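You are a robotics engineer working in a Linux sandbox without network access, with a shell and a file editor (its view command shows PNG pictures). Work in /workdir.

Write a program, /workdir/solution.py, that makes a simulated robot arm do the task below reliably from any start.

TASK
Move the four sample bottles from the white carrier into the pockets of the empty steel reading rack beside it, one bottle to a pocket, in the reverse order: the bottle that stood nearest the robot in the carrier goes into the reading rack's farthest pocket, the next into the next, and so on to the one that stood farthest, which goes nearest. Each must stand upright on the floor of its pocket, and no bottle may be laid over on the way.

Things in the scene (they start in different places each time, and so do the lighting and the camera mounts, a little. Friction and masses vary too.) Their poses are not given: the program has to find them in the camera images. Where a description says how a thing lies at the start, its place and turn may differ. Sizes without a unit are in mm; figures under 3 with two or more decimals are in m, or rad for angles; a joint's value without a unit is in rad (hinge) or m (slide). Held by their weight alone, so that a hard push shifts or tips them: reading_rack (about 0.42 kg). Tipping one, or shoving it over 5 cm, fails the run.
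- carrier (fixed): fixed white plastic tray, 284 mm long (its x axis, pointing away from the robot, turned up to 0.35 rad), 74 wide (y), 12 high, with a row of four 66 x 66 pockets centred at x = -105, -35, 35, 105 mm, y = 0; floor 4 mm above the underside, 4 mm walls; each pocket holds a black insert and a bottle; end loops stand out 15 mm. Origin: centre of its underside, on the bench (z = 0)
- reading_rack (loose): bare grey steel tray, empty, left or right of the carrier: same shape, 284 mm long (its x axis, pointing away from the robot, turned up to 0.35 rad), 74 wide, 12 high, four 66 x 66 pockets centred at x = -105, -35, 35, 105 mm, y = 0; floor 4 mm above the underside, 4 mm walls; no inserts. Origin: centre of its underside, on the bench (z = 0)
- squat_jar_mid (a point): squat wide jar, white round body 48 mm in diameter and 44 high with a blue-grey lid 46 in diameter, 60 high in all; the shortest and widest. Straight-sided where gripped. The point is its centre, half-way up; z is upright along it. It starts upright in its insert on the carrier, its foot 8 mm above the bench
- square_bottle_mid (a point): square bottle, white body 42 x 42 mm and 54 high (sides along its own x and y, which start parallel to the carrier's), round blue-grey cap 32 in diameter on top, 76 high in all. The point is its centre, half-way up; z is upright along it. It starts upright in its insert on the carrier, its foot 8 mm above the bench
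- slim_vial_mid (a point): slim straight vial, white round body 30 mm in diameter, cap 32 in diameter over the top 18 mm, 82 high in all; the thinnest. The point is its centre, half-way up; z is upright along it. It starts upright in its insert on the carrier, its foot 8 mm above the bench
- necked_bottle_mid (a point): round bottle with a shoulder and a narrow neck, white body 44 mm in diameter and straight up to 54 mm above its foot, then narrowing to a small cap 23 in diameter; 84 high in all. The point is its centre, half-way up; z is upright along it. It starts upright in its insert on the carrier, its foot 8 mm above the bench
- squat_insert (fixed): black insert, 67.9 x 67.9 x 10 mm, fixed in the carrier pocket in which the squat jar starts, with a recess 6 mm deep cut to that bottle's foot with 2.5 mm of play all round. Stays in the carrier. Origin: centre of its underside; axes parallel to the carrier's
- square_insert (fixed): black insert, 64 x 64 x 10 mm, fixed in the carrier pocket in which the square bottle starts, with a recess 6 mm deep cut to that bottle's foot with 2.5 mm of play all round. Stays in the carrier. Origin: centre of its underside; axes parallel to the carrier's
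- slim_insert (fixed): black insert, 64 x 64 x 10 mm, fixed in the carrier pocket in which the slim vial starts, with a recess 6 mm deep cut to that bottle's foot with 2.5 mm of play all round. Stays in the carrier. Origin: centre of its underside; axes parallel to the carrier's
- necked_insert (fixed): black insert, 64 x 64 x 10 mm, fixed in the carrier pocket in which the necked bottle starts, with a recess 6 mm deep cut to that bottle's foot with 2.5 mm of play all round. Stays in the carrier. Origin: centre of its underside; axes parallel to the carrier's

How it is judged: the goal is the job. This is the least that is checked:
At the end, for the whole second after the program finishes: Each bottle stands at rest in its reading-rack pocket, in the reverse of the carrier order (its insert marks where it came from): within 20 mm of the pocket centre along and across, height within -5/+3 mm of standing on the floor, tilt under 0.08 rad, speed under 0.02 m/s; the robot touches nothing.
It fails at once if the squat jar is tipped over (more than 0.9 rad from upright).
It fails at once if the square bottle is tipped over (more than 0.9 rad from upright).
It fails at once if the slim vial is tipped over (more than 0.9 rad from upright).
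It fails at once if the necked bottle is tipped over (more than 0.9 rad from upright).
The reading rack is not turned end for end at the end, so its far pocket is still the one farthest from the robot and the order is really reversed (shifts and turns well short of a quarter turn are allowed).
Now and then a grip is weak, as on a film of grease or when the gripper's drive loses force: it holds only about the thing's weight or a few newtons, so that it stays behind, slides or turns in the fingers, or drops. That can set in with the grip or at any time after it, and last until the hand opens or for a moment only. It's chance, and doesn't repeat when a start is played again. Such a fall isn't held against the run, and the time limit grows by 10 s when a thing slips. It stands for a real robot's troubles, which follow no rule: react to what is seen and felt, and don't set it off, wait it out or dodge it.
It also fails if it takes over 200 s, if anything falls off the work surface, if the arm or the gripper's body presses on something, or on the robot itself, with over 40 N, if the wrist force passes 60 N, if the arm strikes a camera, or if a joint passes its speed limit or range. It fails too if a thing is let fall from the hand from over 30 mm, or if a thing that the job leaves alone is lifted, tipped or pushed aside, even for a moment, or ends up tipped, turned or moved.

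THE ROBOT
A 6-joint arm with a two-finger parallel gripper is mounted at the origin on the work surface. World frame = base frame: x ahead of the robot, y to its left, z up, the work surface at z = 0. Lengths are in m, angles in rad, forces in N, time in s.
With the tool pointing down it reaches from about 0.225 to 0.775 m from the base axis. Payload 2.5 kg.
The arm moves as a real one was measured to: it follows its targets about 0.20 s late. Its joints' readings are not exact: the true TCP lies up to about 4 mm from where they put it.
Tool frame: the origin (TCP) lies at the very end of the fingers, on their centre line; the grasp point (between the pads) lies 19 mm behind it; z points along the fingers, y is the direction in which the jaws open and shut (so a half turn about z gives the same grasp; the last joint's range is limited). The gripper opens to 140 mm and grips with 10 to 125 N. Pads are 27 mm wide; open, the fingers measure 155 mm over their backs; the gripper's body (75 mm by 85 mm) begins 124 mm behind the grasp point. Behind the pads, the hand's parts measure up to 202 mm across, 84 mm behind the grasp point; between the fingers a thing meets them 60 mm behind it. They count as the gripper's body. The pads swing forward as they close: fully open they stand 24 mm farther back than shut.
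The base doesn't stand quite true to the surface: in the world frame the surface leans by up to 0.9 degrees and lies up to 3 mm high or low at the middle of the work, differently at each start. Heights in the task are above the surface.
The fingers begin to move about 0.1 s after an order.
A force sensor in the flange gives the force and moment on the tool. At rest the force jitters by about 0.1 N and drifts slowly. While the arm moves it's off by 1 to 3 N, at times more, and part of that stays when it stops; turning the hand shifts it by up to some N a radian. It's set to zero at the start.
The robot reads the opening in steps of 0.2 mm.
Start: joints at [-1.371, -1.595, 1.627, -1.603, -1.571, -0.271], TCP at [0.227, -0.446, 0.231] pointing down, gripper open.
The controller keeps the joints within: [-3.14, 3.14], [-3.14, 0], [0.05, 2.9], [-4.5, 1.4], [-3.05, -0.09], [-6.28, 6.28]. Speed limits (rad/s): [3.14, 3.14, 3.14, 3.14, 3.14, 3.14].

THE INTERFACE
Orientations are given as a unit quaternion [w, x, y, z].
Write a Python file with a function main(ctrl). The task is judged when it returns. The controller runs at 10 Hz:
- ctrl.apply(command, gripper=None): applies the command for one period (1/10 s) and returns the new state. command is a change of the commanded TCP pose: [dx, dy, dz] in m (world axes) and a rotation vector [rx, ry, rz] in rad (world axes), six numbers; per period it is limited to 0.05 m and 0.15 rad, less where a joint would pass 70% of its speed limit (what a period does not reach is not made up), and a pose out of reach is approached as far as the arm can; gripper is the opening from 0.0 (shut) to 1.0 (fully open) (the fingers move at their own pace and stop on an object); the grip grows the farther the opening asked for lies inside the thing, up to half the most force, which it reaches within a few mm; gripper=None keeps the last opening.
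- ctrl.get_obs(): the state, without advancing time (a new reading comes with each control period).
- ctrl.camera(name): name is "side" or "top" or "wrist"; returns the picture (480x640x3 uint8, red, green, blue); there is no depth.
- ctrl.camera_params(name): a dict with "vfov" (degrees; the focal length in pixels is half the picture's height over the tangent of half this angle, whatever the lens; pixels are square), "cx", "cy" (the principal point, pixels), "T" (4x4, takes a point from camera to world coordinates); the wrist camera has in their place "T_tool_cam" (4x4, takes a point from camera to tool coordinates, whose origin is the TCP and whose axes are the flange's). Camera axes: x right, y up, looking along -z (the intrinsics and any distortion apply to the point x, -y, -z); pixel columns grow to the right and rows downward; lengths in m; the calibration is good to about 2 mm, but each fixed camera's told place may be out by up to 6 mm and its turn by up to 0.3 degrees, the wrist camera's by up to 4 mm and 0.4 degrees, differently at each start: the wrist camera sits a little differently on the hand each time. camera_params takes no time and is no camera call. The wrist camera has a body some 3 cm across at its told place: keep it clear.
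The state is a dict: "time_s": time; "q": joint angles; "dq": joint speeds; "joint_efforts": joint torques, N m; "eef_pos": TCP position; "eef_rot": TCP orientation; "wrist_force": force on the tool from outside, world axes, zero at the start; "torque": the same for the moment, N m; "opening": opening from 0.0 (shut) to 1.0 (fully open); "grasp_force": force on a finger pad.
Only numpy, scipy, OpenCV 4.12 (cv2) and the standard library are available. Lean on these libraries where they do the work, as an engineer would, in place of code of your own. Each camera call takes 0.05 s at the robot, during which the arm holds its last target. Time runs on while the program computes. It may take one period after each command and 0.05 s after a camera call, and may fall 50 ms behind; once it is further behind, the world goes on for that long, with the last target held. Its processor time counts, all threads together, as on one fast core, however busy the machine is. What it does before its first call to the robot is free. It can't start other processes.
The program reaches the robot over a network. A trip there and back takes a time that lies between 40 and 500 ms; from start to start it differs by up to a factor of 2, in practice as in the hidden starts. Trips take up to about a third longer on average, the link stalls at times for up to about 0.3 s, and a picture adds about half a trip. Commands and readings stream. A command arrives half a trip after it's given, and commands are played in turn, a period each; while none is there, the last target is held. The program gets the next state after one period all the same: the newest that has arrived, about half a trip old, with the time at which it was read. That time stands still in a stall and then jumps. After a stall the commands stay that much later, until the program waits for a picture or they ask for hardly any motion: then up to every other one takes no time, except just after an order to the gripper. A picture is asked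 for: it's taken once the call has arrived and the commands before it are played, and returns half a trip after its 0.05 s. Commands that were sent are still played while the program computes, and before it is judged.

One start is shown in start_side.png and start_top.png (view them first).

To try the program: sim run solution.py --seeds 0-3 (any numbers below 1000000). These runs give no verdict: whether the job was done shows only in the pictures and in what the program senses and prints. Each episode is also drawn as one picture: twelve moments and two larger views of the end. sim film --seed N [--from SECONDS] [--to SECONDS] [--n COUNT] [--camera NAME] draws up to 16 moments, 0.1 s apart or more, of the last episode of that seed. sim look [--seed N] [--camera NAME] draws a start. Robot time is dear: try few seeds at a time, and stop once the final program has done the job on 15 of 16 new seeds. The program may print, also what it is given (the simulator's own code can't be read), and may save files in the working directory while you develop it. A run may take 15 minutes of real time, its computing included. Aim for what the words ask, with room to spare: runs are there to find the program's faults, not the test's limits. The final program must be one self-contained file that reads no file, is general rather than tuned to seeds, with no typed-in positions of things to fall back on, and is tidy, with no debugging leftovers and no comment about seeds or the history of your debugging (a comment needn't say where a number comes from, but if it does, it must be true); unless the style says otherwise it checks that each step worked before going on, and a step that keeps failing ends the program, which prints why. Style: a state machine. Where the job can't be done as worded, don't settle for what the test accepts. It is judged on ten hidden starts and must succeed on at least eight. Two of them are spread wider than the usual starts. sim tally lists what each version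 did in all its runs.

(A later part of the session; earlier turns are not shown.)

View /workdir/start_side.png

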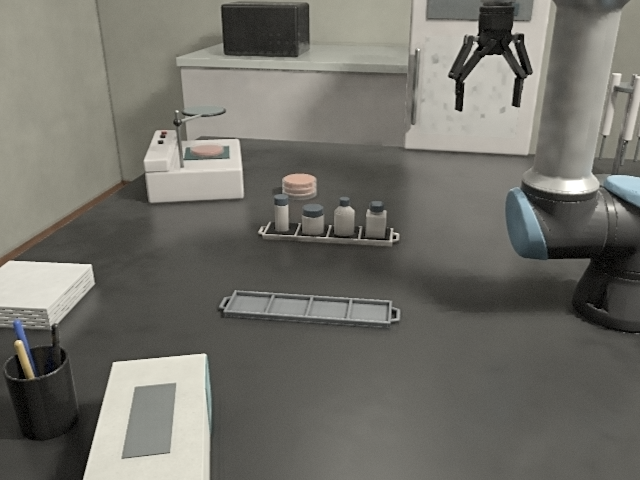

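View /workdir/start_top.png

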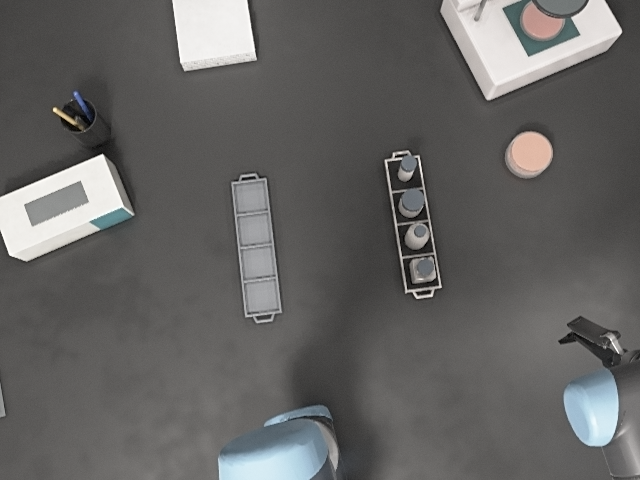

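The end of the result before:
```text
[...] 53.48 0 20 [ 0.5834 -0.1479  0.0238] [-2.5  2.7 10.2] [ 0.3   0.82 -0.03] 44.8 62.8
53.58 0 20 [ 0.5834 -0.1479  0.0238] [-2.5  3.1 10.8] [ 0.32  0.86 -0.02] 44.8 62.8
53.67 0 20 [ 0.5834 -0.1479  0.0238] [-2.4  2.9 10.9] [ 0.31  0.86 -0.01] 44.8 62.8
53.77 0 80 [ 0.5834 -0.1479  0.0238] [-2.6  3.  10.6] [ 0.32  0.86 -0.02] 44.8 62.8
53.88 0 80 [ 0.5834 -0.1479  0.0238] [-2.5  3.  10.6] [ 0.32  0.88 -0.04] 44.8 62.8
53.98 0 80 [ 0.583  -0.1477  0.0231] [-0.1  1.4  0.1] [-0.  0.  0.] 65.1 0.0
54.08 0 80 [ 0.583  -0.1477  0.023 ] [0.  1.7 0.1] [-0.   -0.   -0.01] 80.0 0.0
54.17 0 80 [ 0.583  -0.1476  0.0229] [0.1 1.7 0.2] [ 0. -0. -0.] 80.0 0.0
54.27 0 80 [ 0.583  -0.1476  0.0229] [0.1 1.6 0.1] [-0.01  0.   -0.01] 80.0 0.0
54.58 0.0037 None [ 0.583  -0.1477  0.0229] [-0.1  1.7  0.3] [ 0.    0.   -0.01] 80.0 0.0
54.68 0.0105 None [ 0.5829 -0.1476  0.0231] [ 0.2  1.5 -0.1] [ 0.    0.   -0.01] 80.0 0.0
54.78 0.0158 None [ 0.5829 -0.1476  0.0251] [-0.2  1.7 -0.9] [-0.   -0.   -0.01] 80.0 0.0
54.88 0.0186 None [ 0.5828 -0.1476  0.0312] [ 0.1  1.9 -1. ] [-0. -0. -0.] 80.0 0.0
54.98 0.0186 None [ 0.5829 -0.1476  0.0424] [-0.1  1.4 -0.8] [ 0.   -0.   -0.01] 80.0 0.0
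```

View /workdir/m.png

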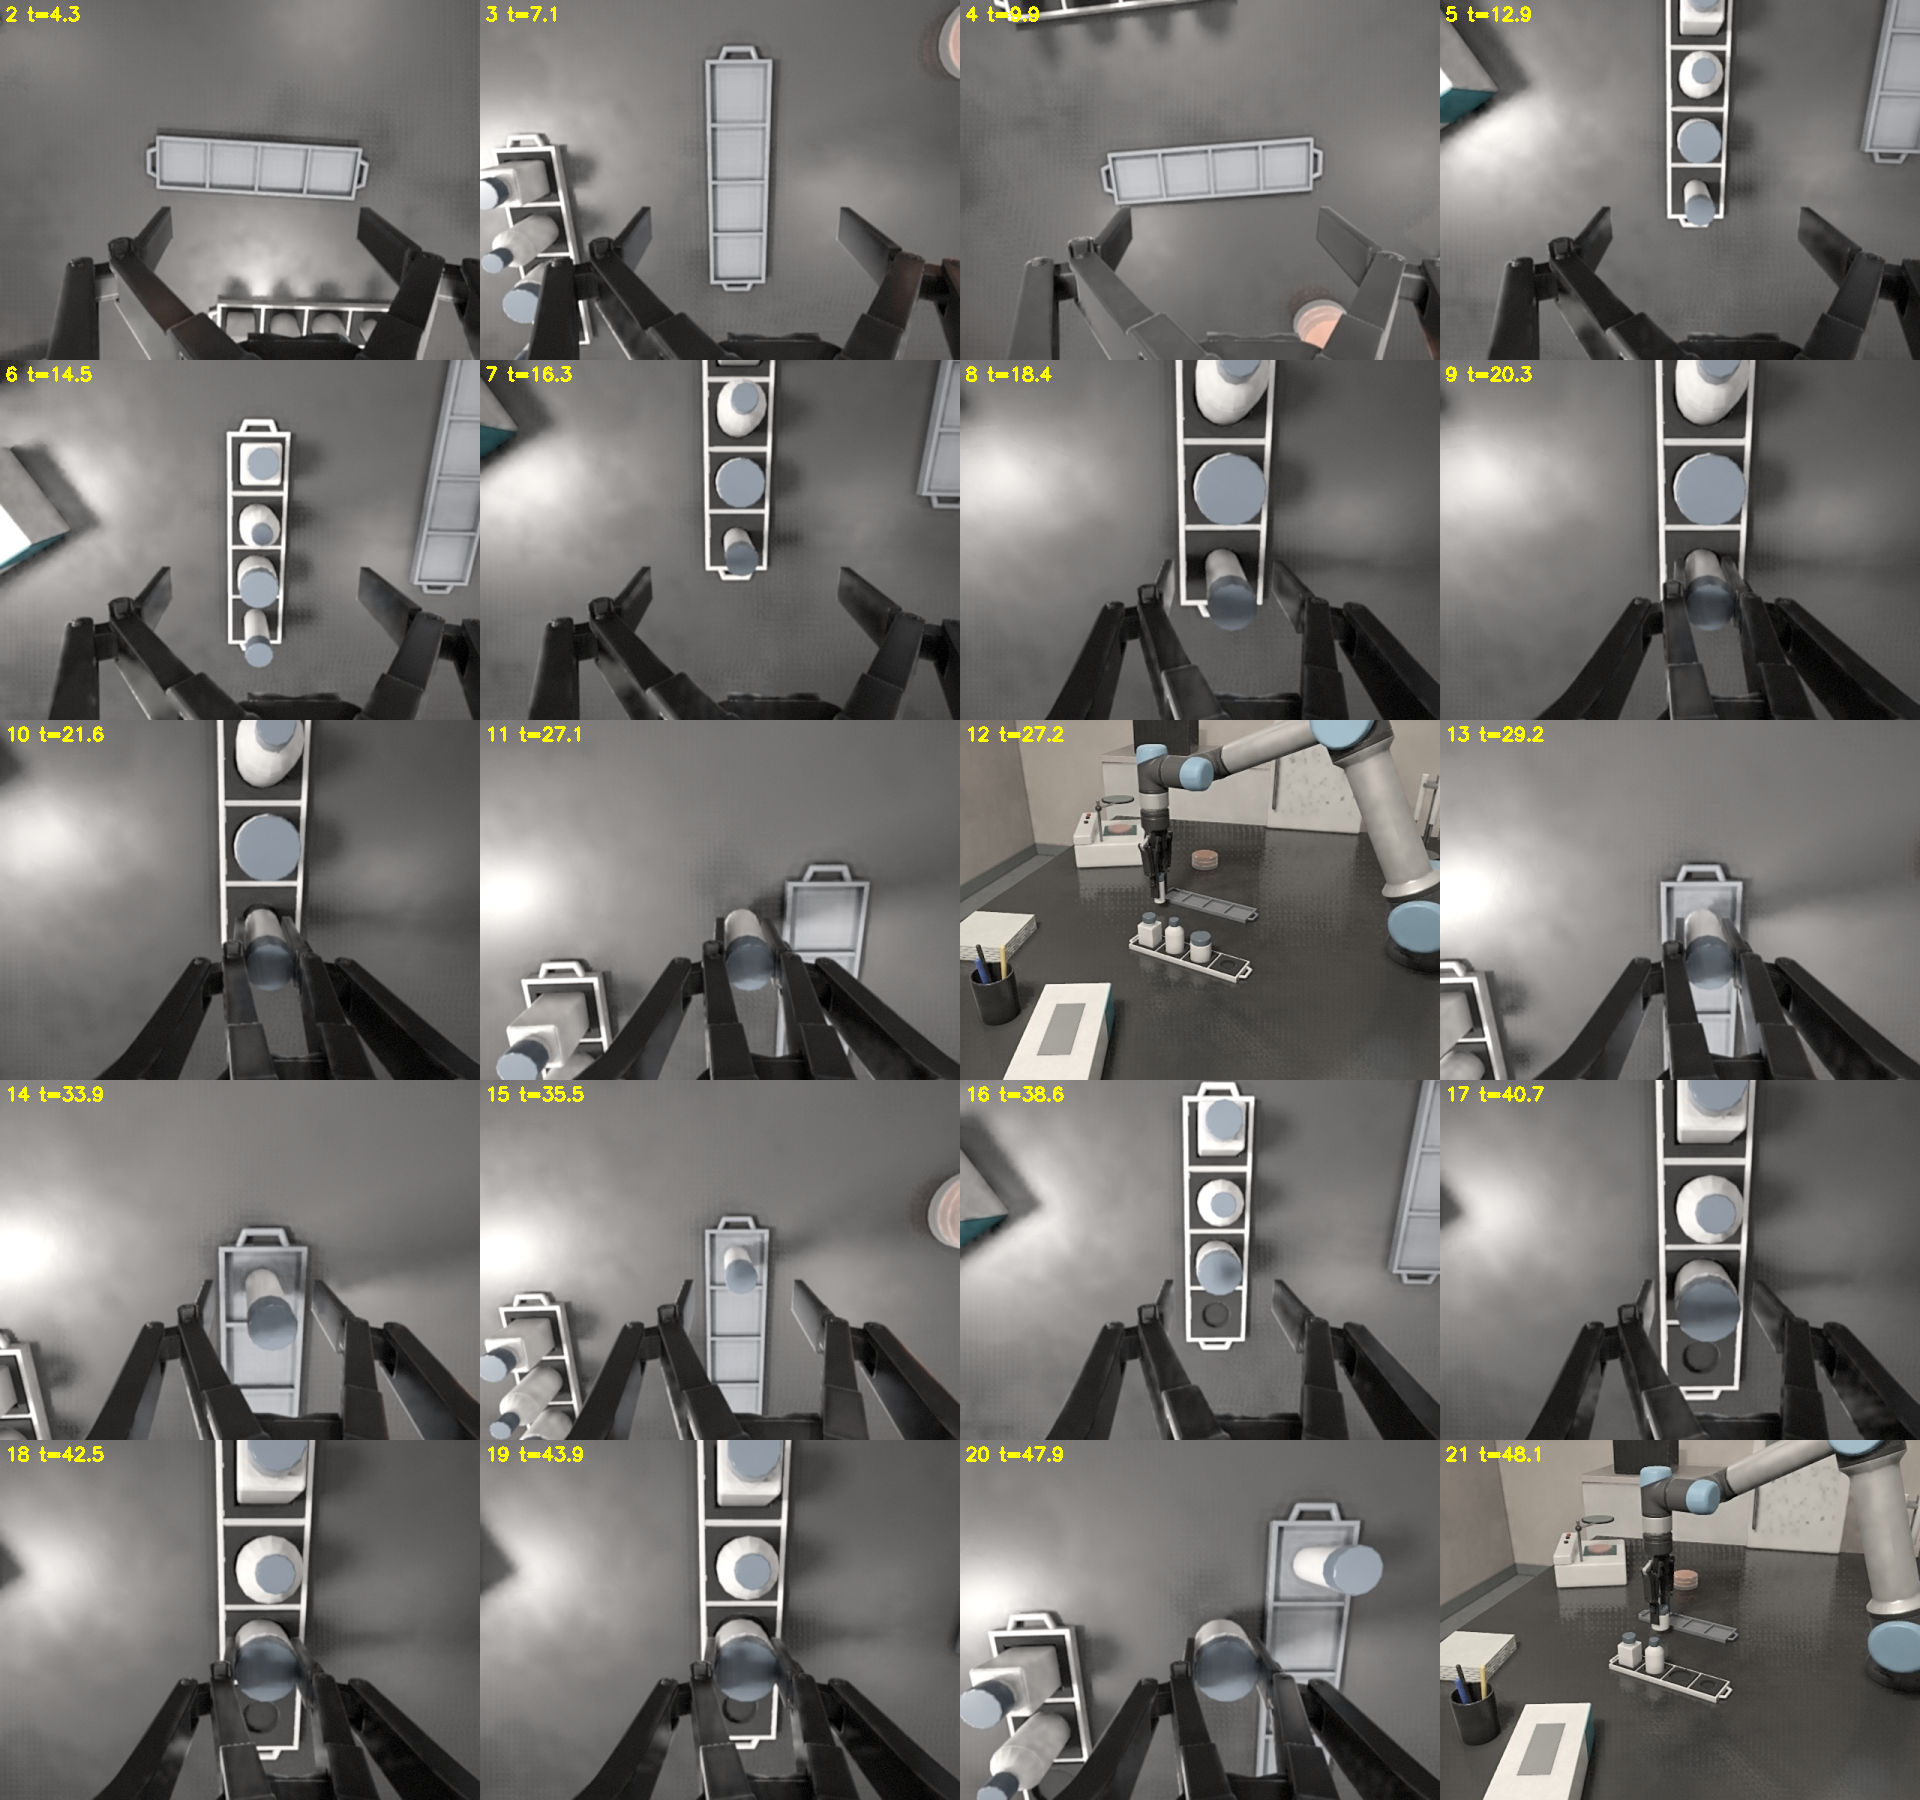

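```bash
cd /workdir; cat > t2.py <<'E'
import cv2,numpy as np,pickle
rows=[]
for f in('d/run_20163294_451.pkl','d/run_20162773_451.pkl'):
    D=pickle.load(open(f,'rb')); print(len(D['pics']))
    a=[];b=[]
    for k in (6,10,13,22,31,40,-2,0):
        im=D['pics'][k][1]; I=cv2.GaussianBlur(im.astype(np.float32),(0,0),1)
        bl=(I[...,2]-I[...,0])/(I[...,2]+I[...,0]+30); print(k,np.median(bl).round(3),end=' ')
        bl-=np.median(bl)
        s=np.s_[30:450,220:460]
        a.append(im[s][...,::-1]); b.append(cv2.applyColorMap(np.clip((bl[s]+.04)/.2*255,0,255).astype(np.uint8),cv2.COLORMAP_TURBO))
    rows+=[np.hstack(a),np.hstack(b)]
cv2.imwrite('m.png',np.vstack(rows))
E
python3 t2.py
```

View /workdir/m.png

```text
45
6 -0.015 10 -0.015 13 -0.015 22 -0.015 31 -0.015 40 -0.015 -2 -0.015 0 -0.013 45
6 -0.016 10 -0.016 13 -0.016 22 -0.016 31 -0.016 40 -0.016 -2 -0.016 0 -0.014
```

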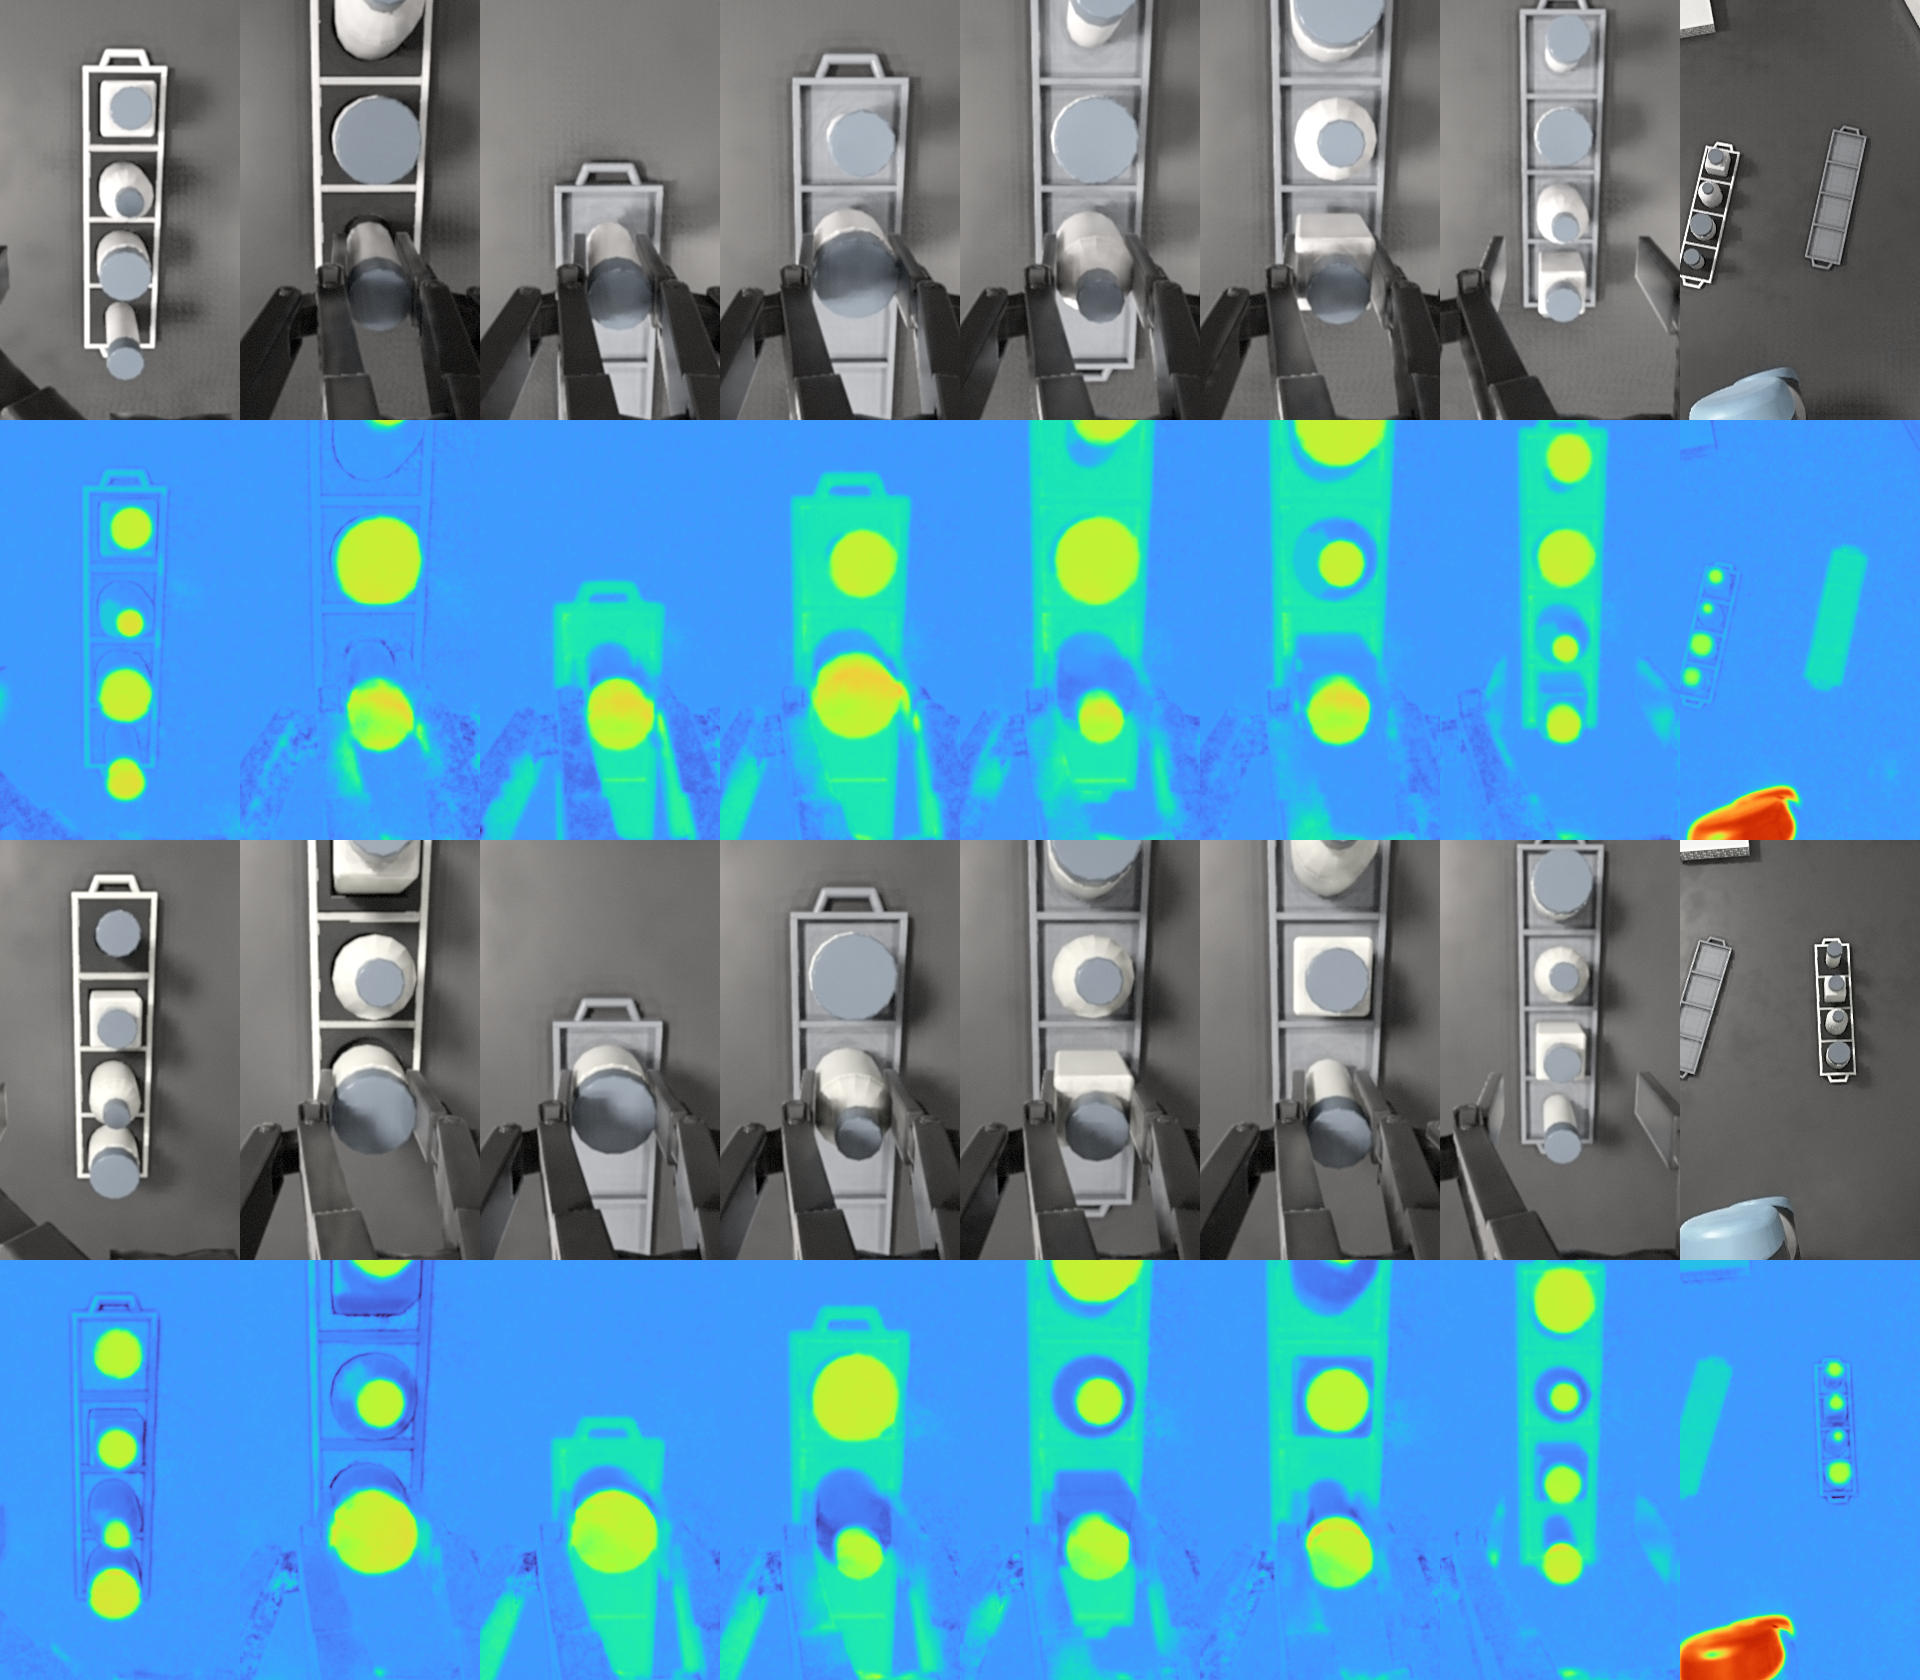

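```bash
cd /workdir; cat > plot.py <<'E'
import cv2,numpy as np,pickle,sys
D=pickle.load(open(sys.argv[1],'rb')); t0,t1=float(sys.argv[2]),float(sys.argv[3])
O=[o for c,g,o in D['log'] if t0<=o['time_s']<=t1]; t=np.array([o['time_s'] for o in O])
rows=[('xyz',np.array([o['eef_pos']-[.5,0,0] for o in O]),.3),('F',np.array([o['wrist_force']-O[0]['wrist_force'] for o in O]),4),('T',np.array([o['torque'] for o in O]),.3),('open,grip',np.array([[o['opening']*140,o['grasp_force']] for o in O]),90)]
im=np.full((1200,1900,3),255,np.uint8)
for k,(n,a,s) in enumerate(rows):
    for y in np.linspace(-1,1,9): cv2.line(im,(0,int(k*300+150-y*140)),(1900,int(k*300+150-y*140)),(220,)*3)
    for j in range(a.shape[1]):
        cv2.polylines(im,[np.c_[(t-t0)/(t1-t0)*1900,k*300+150-np.clip(a[:,j]/s,-1,1)*140].astype(np.int32)],False,[(0,0,255),(0,150,0),(255,0,0)][j],1,cv2.LINE_AA)
    cv2.putText(im,f'{n} +-{s}',(5,k*300+20),0,.6,(0,0,0))
for x in range(int(t0),int(t1),2): cv2.putText(im,str(x),(int((x-t0)/(t1-t0)*1900),1190),0,.4,(0,0,0))
cv2.imwrite('p.png',im)
E
python3 plot.py d/run_20162773_451.pkl 16 98
cat > vis3.py <<'E'


DIRECTIONS = np.array([[np.cos(a), np.sin(a)] for a in np.linspace(0, 2 * np.pi, 24, endpoint=False)])


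def blueness(view):
    smooth = cv2.GaussianBlur(view.image.astype(np.float32), (0, 0), 1)
    blue = (smooth[..., 2] - smooth[..., 0]) / (smooth[..., 2] + smooth[..., 0] + 30)
    return blue - np.median(blue[::8, ::8])
E
cat vis.py vis2.py vis3.py > v.py; cat > t3.py <<'E'
from v import *
import pickle
np.set_printoptions(precision=4,suppress=True,linewidth=200)
for f,order in(('d/run_20163294_451.pkl',[82,60,84,76]),('d/run_20162773_451.pkl',[60,84,76,82])):
    D=pickle.load(open(f,'rb')); P=D['P']
    def W(k,m=P['wrist']['T_tool_cam']):
        n,im,o=D['pics'][k]; return View(im,P['wrist'],pose(o['eef_pos'],Rot.from_quat(o['eef_rot'],scalar_first=True)),m)
    top=View(D['pics'][0][1],P['top'],np.eye(4),P['top']['T'])
    L=[T for s,T in find_ladders(top,[.52,0,0],(.4,.5),np.arange(-.6,.61,.02),2)]
    rack,car=sorted(L,key=lambda T:np.linalg.norm(T[:2,3]-W(3).base[:2,3]))
    s=[.01,.01,.006,.01,.01,.03]
    rack,m,q=fit_tray([W(k) for k in(2,3,4)],rack,s,[.0025]*3+[.005]*3)
    car,_,q=fit_tray([W(k,m) for k in(5,6)],car,s)
    for i in range(4):
        sup=[]
        V=[W(k,m) for k in (5,6,7+9*i,8+9*i)]
        for v in V:
            c=v.project(transform(car,[POCKET_X[i],0,order[i]/1000]))
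            cs,_=cv2.findContours((blueness(v)>.045).astype(np.uint8),cv2.RETR_EXTERNAL,cv2.CHAIN_APPROX_NONE)
            cs=[x[:,0] for x in cs if len(x)>30 and np.linalg.norm(x[:,0].mean(0)-c)<15 and x.min()>0]
            if cs: sup.append((v,(cs[0]@DIRECTIONS.T).max(0)+.5))
        def res(x):
            pts=np.vstack([np.c_[DIRECTIONS*x[3]+x[:2],np.full(24,z)] for z in (x[2],x[2]-x[4])])/1000
            return np.concatenate([(v.project(transform(car,pts))@DIRECTIONS.T).max(0)-s for v,s in sup])
        r=least_squares(res,[POCKET_X[i]*1000,0,order[i]+8,16,15],loss='soft_l1')
        print(order[i],len(sup),r.x-[POCKET_X[i]*1000,0,8,0,0],np.abs(r.fun).mean())
E
python3 t3.py
```

View /workdir/p.png

```text
82 4 [-1.9571 -1.5628 80.9331 14.7447 14.9072] 0.7065517047017619
60 4 [-0.7499 -1.0663 61.0802 22.0654  8.8252] 0.596746841780207
84 4 [-0.5007 -1.5333 86.5812 -9.8151  9.378 ] 0.5785823886547897
76 3 [-0.3375 -1.2719 79.8552 14.4998  7.0045] 0.4107071253168083
60 4 [-1.8311 -0.6316 57.475  22.3316  9.5643] 0.8458287396528387
84 4 [-1.176  -0.7125 87.5159 -9.733  13.5011] 0.852830218755314
76 4 [-1.3618 -0.69   79.8571 14.1805 12.6151] 0.7579139257345009
82 3 [-1.5566 -0.8596 81.7334 16.0224  8.4508] 0.8909249318357748
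```

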